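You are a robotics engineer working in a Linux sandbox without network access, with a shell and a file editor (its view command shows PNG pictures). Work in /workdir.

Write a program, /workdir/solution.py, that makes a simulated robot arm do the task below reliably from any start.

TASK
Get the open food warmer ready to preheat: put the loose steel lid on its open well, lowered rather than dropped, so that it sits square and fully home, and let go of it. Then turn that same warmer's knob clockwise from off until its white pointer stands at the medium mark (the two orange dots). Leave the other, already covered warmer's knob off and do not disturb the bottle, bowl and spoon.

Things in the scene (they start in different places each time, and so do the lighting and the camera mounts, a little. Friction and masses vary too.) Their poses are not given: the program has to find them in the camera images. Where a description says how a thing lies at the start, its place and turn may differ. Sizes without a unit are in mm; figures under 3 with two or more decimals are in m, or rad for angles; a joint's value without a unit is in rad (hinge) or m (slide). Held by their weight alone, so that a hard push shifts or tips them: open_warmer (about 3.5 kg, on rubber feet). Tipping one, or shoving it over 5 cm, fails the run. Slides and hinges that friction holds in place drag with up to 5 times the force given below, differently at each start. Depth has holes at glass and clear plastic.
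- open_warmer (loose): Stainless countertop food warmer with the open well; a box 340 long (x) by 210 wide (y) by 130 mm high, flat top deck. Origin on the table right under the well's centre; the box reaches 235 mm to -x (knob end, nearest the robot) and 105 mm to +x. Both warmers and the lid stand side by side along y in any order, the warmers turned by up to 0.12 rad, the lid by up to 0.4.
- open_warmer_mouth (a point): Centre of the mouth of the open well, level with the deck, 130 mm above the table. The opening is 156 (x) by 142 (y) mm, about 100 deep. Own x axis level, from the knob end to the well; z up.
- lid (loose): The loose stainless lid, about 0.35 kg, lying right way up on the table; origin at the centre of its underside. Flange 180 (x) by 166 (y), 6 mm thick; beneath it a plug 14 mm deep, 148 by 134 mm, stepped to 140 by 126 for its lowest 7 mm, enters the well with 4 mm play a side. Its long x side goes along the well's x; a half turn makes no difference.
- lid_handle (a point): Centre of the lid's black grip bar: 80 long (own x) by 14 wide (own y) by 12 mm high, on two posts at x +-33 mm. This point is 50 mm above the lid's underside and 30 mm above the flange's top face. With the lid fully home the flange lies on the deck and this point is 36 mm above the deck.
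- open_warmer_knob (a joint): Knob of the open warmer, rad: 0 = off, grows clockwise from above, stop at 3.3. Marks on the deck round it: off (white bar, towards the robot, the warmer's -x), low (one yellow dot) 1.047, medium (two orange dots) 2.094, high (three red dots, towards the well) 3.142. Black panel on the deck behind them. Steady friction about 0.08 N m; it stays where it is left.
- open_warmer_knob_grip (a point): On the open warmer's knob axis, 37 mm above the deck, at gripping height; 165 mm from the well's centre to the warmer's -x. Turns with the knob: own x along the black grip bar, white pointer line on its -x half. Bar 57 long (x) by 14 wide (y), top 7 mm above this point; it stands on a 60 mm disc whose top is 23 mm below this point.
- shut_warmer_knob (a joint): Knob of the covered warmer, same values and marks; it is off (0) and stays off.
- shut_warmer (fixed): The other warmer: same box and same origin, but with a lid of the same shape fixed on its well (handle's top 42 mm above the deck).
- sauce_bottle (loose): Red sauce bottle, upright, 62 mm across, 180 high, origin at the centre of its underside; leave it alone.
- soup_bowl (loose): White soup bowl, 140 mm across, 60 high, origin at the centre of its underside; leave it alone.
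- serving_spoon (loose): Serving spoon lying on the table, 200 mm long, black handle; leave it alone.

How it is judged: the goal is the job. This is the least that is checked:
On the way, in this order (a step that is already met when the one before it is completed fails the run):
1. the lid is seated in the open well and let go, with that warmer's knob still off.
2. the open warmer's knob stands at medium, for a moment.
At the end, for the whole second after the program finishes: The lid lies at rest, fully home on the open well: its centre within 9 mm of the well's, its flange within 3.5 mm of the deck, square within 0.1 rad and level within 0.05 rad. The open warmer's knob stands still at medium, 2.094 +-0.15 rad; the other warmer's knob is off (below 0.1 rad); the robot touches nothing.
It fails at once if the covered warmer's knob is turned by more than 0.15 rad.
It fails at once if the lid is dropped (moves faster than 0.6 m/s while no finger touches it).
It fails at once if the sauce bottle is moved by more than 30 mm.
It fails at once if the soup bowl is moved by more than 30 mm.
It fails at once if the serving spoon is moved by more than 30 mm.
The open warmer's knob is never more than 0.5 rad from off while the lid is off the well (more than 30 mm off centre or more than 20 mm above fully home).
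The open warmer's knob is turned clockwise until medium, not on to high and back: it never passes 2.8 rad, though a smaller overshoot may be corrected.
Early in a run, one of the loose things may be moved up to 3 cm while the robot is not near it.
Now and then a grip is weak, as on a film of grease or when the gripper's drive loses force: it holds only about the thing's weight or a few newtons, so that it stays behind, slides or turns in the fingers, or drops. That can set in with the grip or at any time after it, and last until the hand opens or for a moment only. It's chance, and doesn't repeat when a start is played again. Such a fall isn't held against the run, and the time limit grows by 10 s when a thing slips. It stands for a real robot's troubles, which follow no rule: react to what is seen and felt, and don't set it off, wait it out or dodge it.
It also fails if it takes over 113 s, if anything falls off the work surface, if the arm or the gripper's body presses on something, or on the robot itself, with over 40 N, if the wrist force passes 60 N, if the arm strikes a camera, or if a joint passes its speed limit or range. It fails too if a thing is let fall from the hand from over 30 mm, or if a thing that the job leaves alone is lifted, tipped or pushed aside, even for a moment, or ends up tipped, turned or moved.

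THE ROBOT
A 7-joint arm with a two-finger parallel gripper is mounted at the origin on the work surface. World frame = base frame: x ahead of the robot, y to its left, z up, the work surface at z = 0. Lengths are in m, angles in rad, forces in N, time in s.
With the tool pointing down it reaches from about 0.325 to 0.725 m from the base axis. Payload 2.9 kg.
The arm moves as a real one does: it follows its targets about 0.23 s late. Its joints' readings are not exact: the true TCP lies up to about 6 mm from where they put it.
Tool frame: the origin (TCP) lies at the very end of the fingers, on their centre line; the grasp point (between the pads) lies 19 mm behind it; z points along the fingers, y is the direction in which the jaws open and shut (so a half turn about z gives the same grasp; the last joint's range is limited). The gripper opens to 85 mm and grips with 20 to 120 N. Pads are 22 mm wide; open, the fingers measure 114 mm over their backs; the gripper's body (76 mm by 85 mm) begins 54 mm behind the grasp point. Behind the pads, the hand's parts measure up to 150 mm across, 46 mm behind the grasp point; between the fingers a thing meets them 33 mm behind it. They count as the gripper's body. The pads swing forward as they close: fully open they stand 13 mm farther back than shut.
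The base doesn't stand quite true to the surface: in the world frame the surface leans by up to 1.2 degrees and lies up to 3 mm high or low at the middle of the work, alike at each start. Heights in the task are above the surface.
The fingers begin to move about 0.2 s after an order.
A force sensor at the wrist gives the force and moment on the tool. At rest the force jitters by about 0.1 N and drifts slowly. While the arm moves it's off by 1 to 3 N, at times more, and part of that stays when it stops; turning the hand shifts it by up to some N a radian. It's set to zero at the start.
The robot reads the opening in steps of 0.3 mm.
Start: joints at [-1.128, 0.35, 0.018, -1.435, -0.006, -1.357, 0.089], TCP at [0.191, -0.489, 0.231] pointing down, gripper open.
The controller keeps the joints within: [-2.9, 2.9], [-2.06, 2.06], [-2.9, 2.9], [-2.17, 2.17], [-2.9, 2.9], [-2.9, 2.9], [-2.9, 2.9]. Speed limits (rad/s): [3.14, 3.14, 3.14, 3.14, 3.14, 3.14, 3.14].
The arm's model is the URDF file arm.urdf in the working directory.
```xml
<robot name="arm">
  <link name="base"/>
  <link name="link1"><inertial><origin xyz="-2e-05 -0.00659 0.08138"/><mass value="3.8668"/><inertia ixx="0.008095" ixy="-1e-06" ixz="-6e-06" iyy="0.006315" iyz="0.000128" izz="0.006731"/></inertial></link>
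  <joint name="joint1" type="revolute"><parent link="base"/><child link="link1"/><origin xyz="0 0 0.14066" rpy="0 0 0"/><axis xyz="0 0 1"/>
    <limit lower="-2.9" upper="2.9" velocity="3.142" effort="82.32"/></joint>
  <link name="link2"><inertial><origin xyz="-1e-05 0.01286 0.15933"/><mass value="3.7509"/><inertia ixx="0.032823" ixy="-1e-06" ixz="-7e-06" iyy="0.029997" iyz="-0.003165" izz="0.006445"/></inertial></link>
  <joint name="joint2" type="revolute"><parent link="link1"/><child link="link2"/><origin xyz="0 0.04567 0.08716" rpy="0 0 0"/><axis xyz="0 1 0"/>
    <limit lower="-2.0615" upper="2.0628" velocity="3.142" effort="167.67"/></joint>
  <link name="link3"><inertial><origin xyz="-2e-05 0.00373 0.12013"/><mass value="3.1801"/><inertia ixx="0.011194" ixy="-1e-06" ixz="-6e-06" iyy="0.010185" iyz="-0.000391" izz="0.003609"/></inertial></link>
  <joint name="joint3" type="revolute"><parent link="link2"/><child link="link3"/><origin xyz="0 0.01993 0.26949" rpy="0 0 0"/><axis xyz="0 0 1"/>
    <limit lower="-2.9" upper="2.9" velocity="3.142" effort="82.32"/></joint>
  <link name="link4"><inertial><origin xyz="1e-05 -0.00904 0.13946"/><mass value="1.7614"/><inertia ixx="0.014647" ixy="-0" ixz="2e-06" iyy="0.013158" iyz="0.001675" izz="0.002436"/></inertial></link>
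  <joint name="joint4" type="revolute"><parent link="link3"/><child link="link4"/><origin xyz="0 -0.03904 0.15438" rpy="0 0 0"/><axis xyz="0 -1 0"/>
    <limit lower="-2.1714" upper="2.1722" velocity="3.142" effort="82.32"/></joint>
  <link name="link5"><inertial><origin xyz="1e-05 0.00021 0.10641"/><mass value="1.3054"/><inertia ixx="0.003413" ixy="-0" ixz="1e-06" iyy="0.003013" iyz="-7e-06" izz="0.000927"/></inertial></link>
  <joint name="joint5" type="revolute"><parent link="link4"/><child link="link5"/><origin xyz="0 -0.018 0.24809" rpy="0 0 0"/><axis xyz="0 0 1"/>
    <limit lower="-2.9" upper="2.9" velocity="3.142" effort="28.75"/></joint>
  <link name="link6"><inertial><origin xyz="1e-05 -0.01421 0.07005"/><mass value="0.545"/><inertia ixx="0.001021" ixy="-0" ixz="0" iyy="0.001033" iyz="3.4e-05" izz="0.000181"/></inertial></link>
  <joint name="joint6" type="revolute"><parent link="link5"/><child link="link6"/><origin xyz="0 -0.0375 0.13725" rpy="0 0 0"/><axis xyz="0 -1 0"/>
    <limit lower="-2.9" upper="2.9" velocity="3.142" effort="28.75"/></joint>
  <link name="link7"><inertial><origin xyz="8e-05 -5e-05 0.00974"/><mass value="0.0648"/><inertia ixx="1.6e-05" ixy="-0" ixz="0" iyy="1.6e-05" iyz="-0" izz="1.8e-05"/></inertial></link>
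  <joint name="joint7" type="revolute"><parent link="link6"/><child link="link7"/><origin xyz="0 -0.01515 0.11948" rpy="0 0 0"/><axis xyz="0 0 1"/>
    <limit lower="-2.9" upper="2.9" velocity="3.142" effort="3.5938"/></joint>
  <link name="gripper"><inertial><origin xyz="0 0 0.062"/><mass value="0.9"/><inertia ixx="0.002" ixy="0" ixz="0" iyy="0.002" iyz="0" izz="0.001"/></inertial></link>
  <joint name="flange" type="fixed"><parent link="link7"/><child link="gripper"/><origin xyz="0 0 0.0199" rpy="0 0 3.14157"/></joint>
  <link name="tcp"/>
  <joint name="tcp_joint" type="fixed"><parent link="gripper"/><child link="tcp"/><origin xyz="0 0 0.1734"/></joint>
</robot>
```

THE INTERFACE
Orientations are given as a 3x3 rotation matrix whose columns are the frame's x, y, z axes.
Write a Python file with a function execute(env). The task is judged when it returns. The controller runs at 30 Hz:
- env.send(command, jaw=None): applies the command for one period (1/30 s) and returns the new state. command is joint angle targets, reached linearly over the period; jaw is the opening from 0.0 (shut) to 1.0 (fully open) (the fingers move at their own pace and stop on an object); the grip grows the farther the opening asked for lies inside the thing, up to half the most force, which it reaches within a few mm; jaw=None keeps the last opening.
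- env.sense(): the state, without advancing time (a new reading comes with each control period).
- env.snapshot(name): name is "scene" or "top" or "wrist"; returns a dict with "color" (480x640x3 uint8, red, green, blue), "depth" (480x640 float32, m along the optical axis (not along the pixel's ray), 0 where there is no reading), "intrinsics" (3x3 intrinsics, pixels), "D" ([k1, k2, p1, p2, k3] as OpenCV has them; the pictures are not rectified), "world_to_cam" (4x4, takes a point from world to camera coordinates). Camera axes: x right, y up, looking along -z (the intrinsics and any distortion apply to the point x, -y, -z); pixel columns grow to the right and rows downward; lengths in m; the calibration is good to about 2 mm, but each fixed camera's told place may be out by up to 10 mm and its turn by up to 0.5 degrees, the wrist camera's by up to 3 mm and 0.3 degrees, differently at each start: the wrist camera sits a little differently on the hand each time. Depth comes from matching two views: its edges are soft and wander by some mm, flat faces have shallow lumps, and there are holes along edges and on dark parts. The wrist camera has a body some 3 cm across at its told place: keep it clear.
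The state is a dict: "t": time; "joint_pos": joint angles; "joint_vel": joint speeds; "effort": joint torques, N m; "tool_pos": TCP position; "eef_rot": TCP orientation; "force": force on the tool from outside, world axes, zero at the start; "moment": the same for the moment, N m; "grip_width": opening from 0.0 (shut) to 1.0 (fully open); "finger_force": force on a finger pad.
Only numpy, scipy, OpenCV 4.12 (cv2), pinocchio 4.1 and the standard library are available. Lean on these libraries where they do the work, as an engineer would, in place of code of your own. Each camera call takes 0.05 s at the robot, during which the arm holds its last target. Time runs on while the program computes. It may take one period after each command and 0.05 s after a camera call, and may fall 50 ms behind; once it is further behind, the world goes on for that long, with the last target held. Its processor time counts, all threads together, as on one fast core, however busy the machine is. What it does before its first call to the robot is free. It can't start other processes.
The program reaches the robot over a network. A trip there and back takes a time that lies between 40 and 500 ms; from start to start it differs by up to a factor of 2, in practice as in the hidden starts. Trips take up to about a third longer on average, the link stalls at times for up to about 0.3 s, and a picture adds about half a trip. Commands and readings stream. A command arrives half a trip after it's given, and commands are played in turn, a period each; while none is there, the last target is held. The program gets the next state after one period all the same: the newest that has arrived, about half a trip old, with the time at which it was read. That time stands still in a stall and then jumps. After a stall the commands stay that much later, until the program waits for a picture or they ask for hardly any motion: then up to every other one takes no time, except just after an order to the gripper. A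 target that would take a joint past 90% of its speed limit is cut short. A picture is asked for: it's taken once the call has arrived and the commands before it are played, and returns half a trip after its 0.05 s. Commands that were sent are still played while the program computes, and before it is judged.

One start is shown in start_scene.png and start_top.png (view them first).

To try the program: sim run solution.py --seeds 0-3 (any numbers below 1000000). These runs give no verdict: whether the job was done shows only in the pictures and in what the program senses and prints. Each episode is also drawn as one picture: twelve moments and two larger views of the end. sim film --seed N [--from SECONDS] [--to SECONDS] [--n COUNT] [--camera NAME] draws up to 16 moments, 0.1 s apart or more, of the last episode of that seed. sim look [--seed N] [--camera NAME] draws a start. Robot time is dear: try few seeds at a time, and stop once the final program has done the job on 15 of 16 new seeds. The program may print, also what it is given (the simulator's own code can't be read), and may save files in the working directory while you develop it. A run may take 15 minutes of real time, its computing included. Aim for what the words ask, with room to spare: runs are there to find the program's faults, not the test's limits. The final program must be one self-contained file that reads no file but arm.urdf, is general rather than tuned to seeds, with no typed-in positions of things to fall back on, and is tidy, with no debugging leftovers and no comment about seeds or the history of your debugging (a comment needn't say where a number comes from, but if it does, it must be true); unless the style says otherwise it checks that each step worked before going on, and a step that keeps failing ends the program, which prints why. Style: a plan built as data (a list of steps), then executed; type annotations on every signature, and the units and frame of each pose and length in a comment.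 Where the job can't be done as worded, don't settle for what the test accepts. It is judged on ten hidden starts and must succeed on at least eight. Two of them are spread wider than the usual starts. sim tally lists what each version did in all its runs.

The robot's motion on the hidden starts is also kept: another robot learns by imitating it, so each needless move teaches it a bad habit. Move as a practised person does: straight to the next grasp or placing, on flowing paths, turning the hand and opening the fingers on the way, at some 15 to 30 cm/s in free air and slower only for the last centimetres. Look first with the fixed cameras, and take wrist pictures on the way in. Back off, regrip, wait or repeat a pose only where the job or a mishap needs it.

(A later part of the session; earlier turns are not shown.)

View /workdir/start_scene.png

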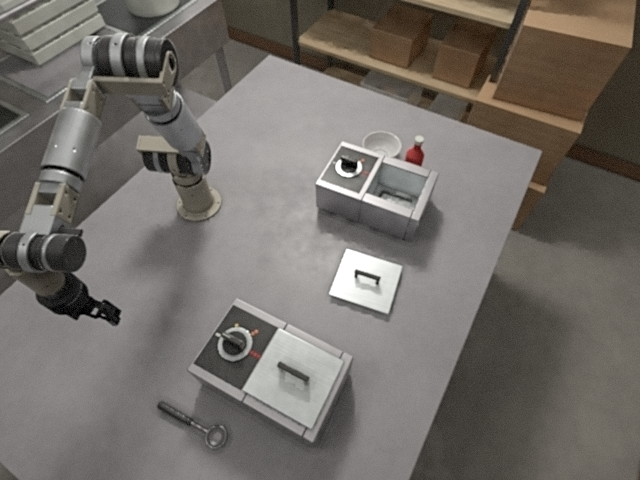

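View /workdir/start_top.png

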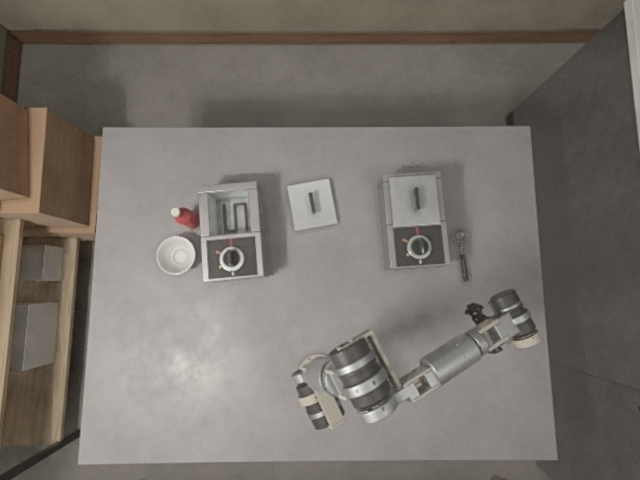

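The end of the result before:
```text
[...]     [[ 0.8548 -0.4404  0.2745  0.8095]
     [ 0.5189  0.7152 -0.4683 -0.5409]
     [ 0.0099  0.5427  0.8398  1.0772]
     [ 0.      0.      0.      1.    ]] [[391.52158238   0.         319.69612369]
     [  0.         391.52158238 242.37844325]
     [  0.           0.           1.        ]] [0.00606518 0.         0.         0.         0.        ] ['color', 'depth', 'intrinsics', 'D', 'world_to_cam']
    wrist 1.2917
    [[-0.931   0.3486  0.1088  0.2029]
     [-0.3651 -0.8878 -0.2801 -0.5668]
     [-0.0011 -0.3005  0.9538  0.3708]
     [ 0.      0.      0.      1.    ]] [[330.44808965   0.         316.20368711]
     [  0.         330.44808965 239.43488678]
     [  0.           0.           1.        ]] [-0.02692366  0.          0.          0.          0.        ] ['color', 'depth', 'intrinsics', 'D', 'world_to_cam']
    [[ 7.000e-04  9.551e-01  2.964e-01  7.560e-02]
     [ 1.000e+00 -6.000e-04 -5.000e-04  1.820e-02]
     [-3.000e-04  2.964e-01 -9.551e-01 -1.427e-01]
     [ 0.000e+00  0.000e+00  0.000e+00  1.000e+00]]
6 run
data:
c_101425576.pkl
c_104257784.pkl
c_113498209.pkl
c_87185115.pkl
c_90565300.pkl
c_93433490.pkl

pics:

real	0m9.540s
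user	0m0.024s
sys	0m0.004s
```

```bash
cd /workdir; cat > v1.py <<'E'
import numpy as np, pickle, glob, cv2, os
def cloud(s):
    K=s['intrinsics'];u,v=np.meshgrid(np.arange(640),np.arange(480))
    n=cv2.undistortPoints(np.stack([u,v],-1).reshape(-1,1,2).astype(np.float32),K,np.array(s['D'])).reshape(480,640,2)
    d=s['depth'];P=np.stack([n[...,0]*d,-n[...,1]*d,-d],-1);T=np.linalg.inv(s['world_to_cam'])
    return P@T[:3,:3].T+T[:3,3]
if __name__=='__main__':
  fs=sorted(glob.glob('data/c_*'),key=os.path.getmtime)
  for cam,sl in (('top',np.s_[130:330,120:520]),('scene',np.s_[80:480,120:520])):
    rows=[]
    for f in fs:
        d=pickle.load(open(f,'rb'));s=d[cam];P=cloud(s)
        h=cv2.applyColorMap(np.clip((P[...,2]+.02)/.22*255,0,255).astype(np.uint8),cv2.COLORMAP_TURBO);h[s['depth']==0]=0
        rows.append(np.hstack([s['color'][sl][...,::-1],h[sl]]))
        m=(abs(P[...,2])<.02)&(P[...,0]>.2)&(P[...,0]<.8)&(abs(P[...,1])<.6)&(s['depth']>0)
        Q=P[m]
        for i in range(3):
            A=np.c_[Q[:,0]-.5,Q[:,1],np.ones(len(Q))];c=np.linalg.lstsq(A,Q[:,2],rcond=None)[0];r=Q[:,2]-A@c;Q=Q[abs(r)<2.5*r.std()]
        print(cam,c,r.std())
    cv2.imwrite(f'pics/{cam}.png',np.hstack([np.vstack(rows[:3]),np.vstack(rows[3:6])]))
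E
python3 v1.py; cat arm.urdf | head -5
```

View /workdir/pics/top.png

View /workdir/pics/scene.png

```text
top [-0.00487144  0.01615222 -0.00539886] 0.003910246443454931
top [0.00049266 0.01081582 0.00853652] 0.003617415351397212
top [-0.00547825  0.01050269  0.0071255 ] 0.003506181757341163
top [-0.00293207  0.00420242  0.00019056] 0.0038818614105396326
top [-0.00474101  0.01033811 -0.00685937] 0.004052920375157757
top [-0.00192421  0.00934611 -0.00738311] 0.004369436416366592
scene [-0.00169823  0.01380366 -0.00094003] 0.0026441433077120592
scene [-0.00290076  0.01736123  0.00163908] 0.002587087887956769
scene [-0.00979335  0.01432505  0.00835561] 0.0026103184007606082
scene [-0.000637    0.00649771 -0.00691747] 0.0030930284694420432
scene [-0.007772    0.00978704  0.00820896] 0.002617751458596484
scene [-0.00605837  0.00619304 -0.00047926] 0.002992833048830106
<robot name="arm">
  <link name="base"/>
  <link name="link1"><inertial><origin xyz="-2e-05 -0.00659 0.08138"/><mass value="3.8668"/><inertia ixx="0.008095" ixy="-1e-06" ixz="-6e-06" iyy="0.006315" iyz="0.000128" izz="0.006731"/></inertial></link>
  <joint name="joint1" type="revolute"><parent link="base"/><child link="link1"/><origin xyz="0 0 0.14066" rpy="0 0 0"/><axis xyz="0 0 1"/>
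    <limit lower="-2.9" upper="2.9" velocity="3.142" effort="82.32"/></joint>
```

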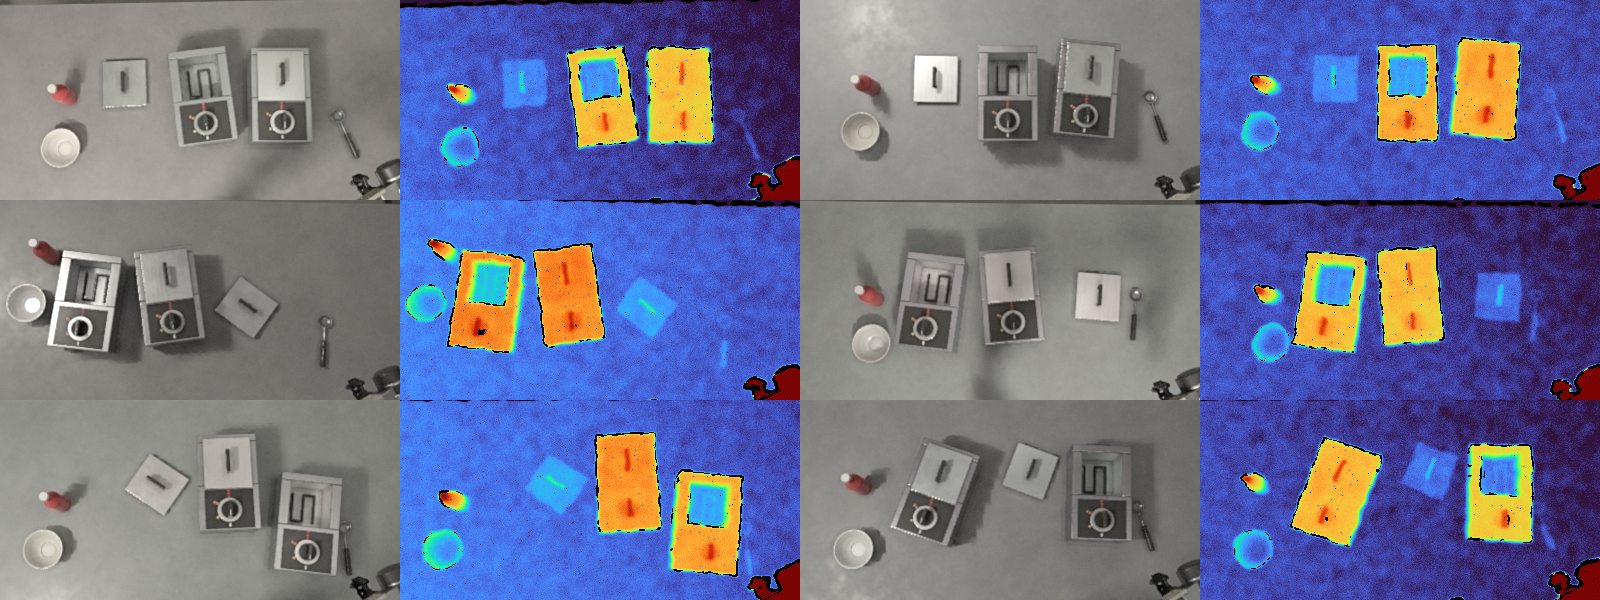

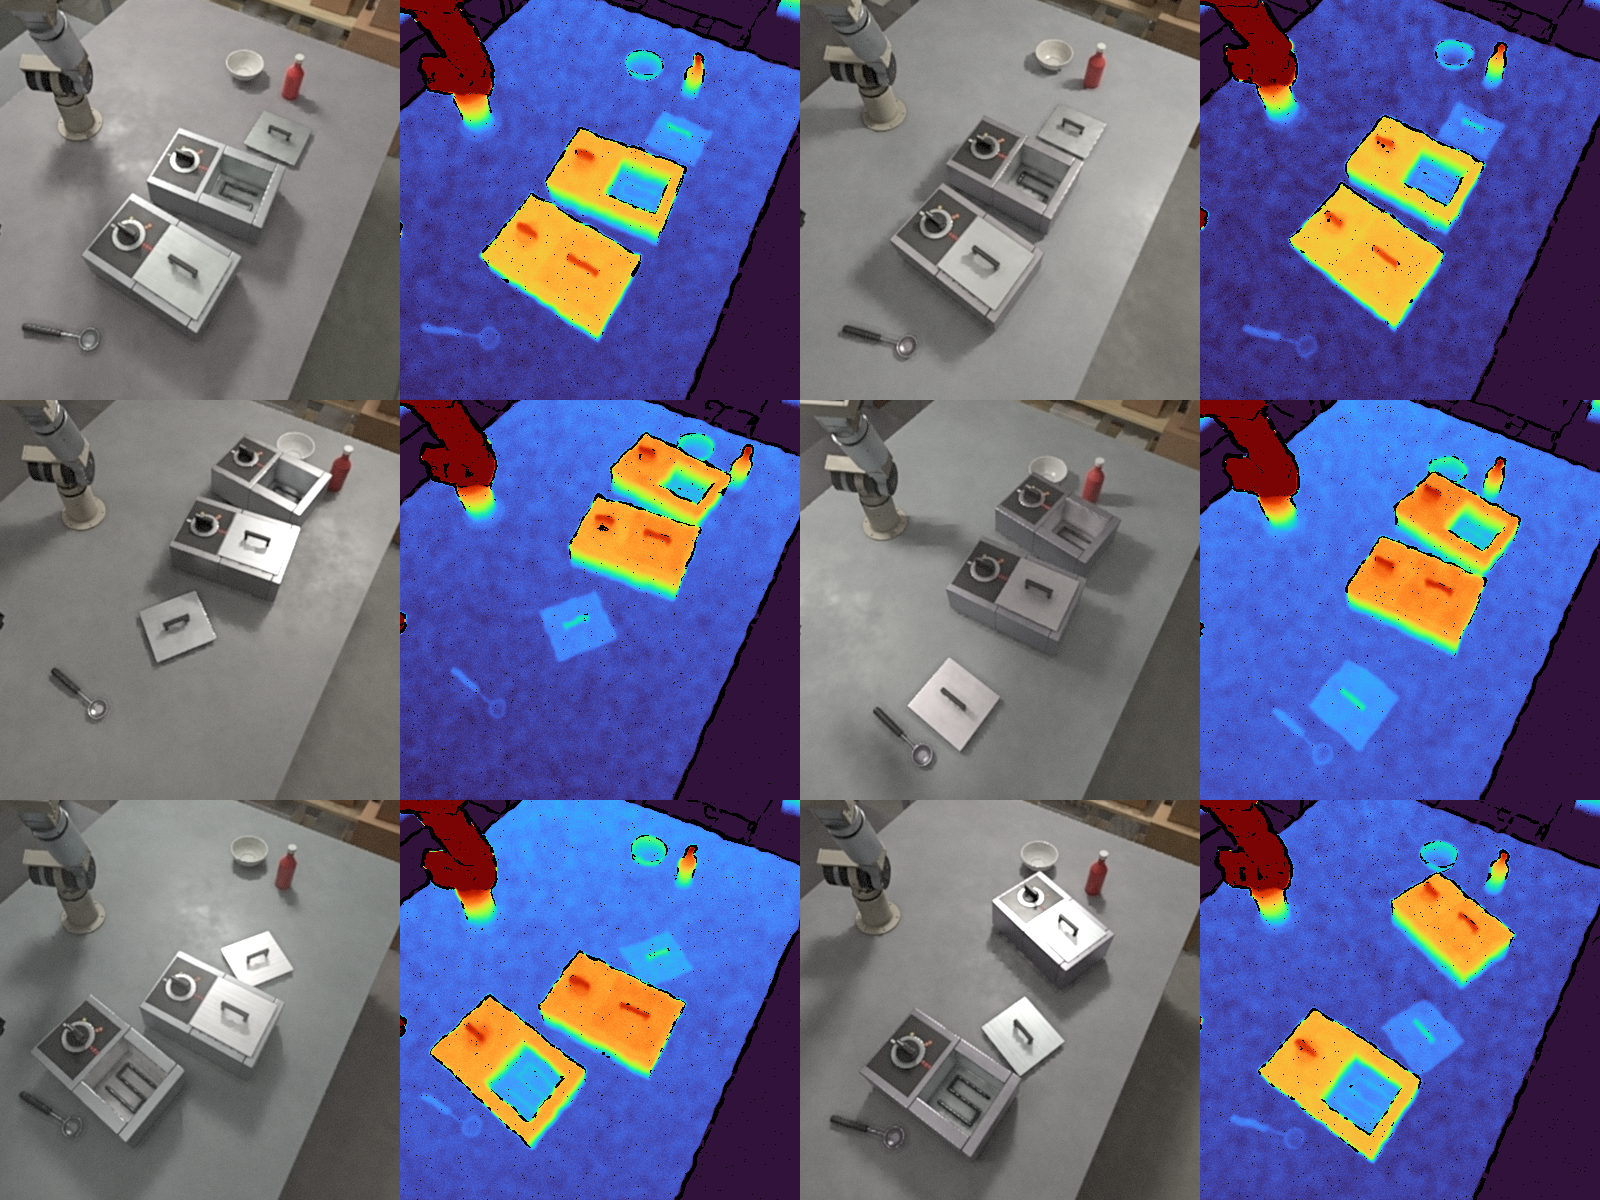

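```bash
cd /workdir; cat > exp1.py <<'E'
import numpy as np, pickle, cv2, pinocchio as pin
from scipy.spatial.transform import Rotation as Rot
M=pin.buildModelFromUrdf('arm.urdf');D=M.createData();F=M.getFrameId('tcp')
def fk(q):
    pin.framesForwardKinematics(M,D,q);return D.oMf[F].homogeneous.copy()
def ik(T,q):
    q=q.copy()
    for i in range(5):
        C=fk(q);e=np.r_[T[:3,3]-C[:3,3],pin.log3(T[:3,:3]@C[:3,:3].T)]
        J=pin.computeFrameJacobian(M,D,q,F,pin.LOCAL_WORLD_ALIGNED);J[:,2]*=0
        q+=J.T@np.linalg.solve(J@J.T+1e-6*np.eye(6),e)
    return q
def cloud(s):
    K=s['intrinsics'];u,v=np.meshgrid(np.arange(640),np.arange(480))
    n=cv2.undistortPoints(np.stack([u,v],-1).reshape(-1,1,2).astype(np.float32),K,np.array(s['D'])).reshape(480,640,2)
    d=s['depth'];P=np.stack([n[...,0]*d,-n[...,1]*d,-d],-1);T=np.linalg.inv(s['world_to_cam'])
    return P@T[:3,:3].T+T[:3,3]
def down(p,yaw):
    T=np.eye(4);T[:3,:3]=Rot.from_euler('z',yaw).as_matrix()@np.diag([1,-1,-1]);T[:3,3]=p;return T
def axis(Q):
    w,v=np.linalg.eigh(np.cov(Q[:,:2].T));a=v[:,1];return np.arctan(a[1]/a[0])
def execute(env):
    out={'log':[]};q=env.sense()['joint_pos'].copy()
    def snap(k,c='wrist'):
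        out[k]=env.snapshot(c);out[k]['state']=env.sense();out[k]['q']=q.copy();return out[k]
    def send(j=None):
        s=env.send(q,j);out['log'].append((q.copy(),j,s));return s
    def move(T,dur,j=None):
        nonlocal q
        A=fk(q);n=int(dur*30);w=pin.log3(T[:3,:3]@A[:3,:3].T)
        for i in range(1,n+1):
            t=i/n;s=t**3*(10-15*t+6*t*t);C=np.eye(4);C[:3,3]=A[:3,3]+s*(T[:3,3]-A[:3,3]);C[:3,:3]=pin.exp3(w*s)@A[:3,:3]
            q=ik(C,q);send(j)
    def wait(n,j=None):
        for i in range(n):send(j)
    s=snap('top','top');P=cloud(s)
    roi=(P[...,0]>.2)&(P[...,0]<.8)&(abs(P[...,1])<.55)&(s['depth']>0)
    Q=P[roi&(abs(P[...,2])<.025)][::7]
    for i in range(4):
        A=np.c_[Q[:,:2],np.ones(len(Q))];c=np.linalg.lstsq(A,Q[:,2],rcond=None)[0];r=Q[:,2]-A@c;Q=Q[abs(r)<2.5*r.std()]
    H=cv2.medianBlur((P[...,2]-P[...,:2]@c[:2]-c[2]).astype(np.float32),3)
    n,L=cv2.connectedComponents((roi&(H>.11)&(H<.19)).astype(np.uint8))
    ws=sorted([P[L==i] for i in range(1,n) if (L==i).sum()>2500],key=len);W=ws[0];wy=axis(W)
    wc=np.array(cv2.minAreaRect(W[:,:2].astype(np.float32))[0])+.065*np.array([np.cos(wy),np.sin(wy)])
    n,L=cv2.connectedComponents(cv2.morphologyEx((roi&(H>.011)&(H<.07)).astype(np.uint8),cv2.MORPH_CLOSE,np.ones((2,2))))
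    m=cv2.morphologyEx((L>0).astype(np.uint8),cv2.MORPH_OPEN,np.ones((7,7)));n,L=cv2.connectedComponents(m)
    i=max(range(1,n),key=lambda i:(L==i).sum());Hd=P[(L==i)&roi];lc=Hd[:,:2].mean(0);Hd=P[(L==i)&(H>.036)&roi];Hd=Hd[np.linalg.norm(Hd[:,:2]-lc,axis=1)<.055];lc=Hd[:,:2].mean(0);ly=axis(Hd)
    print(wc,wy,lc,ly)
    move(down([*wc,.24],wy),3,.55);snap('well_moving');wait(15);snap('well')
    kc=wc-.165*np.array([np.cos(wy),np.sin(wy)])
    move(down([*kc,.22],wy),1.2);wait(10);snap('knob')
    move(down([*lc,.23],ly),2.2);move(down([*lc,.15],ly),.8);snap('lid_moving');wait(15);s=snap('lid')
    P=cloud(s);m=(s['depth']>.19)&(np.linalg.norm(P[...,:2]-lc,axis=2)<.075);z=np.median(P[m][:,2]);Hd=P[m&(P[...,2]>z+.028)&(P[...,2]<z+.045)]
    ly=axis(Hd);lc=np.array(cv2.minAreaRect(Hd[:,:2].astype(np.float32))[0]);print(lc,ly,z)
    move(down([*lc,z+.013],ly),1.5);wait(8);wait(40,0.0);snap('grip')
    move(down([*lc,.24],ly),1.5);wait(15)
    sg=np.sign(lc[1]-wc[1])
    for k,d in (('h20',.20),('h14',.14),('h08',.08)):
        move(down([wc[0],wc[1]+sg*d,.24],wy),2 if d==.2 else .8);wait(8);snap(k)
    move(down([*wc,.19],wy),1.2);wait(8);snap('hover')
    pickle.dump(out,open('/workdir/data/e_%d.pkl'%(int(out['top']['color'].sum())),'wb'))
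E
sim run exp1.py --seeds 1-2; sim run exp1.py --seeds 5; cat > v2.py <<'E'
from v1 import *
for i,f in enumerate(sorted(glob.glob('data/e_*'),key=os.path.getmtime)):
    d=pickle.load(open(f,'rb'));a=[];b=[]
    for k in ('well','knob','lid','h20','h14','hover'):
        s=d[k];P=cloud(s);h=cv2.applyColorMap(np.clip((P[...,2]+.02)/.3*255,0,255).astype(np.uint8),cv2.COLORMAP_TURBO);h[s['depth']==0]=0
        a.append(np.vstack([s['color'][...,::-1],h]))
    cv2.imwrite(f'pics/e{i}.png',np.vstack([np.hstack(a[:3]),np.hstack(a[3:])]))
E
python3 v2.py
```

View /workdir/pics/e0.png

View /workdir/pics/e1.png

```text
seed 1: ran (24.52 s, 0.1 s of it while the program computed)
  peaks (forces smoothed over 0.04 s; joint_speed as a share of its limit): {'wrist_N': 59.98, 'joint_speed': 0.27}
  printed:
    [0.60815103 0.01627228] 0.14203007700071554 [0.60971023 0.30793598] 0.08327589825241462
    [0.57990748 0.29300767] 0.03319697754776743 0.02830345219509764
seed 2: ran (24.65 s, 0.11 s of it while the program computed)
  peaks (forces smoothed over 0.04 s; joint_speed as a share of its limit): {'wrist_N': 5.66, 'joint_speed': 0.68}
  printed:
    [0.59588655 0.39996769] -0.0351526367740968 [ 0.52640704 -0.18214602] 0.8427920356475127
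    [ 0.49368203 -0.20141271] 0.9601273012693479 0.022244420905684903
seed 1 drawn, picture: /workdir/pics/film_8_1.png
seed 2 drawn, picture: /workdir/pics/film_8_2.png
2 run
seed 5: ran (26.32 s, 0.11 s of it while the program computed)
  peaks (forces smoothed over 0.04 s; joint_speed as a share of its limit): {'wrist_N': 5.87, 'joint_speed': 0.39}
  printed:
    [ 0.610966   -0.37666328] -0.11249852488126946 [ 0.64667083 -0.12000335] -0.3930813343292914
    [ 0.63704592 -0.12951536] -0.38747937589241005 0.022611746007430322
seed 5 drawn, picture: /workdir/pics/film_9_5.png
1 run
```

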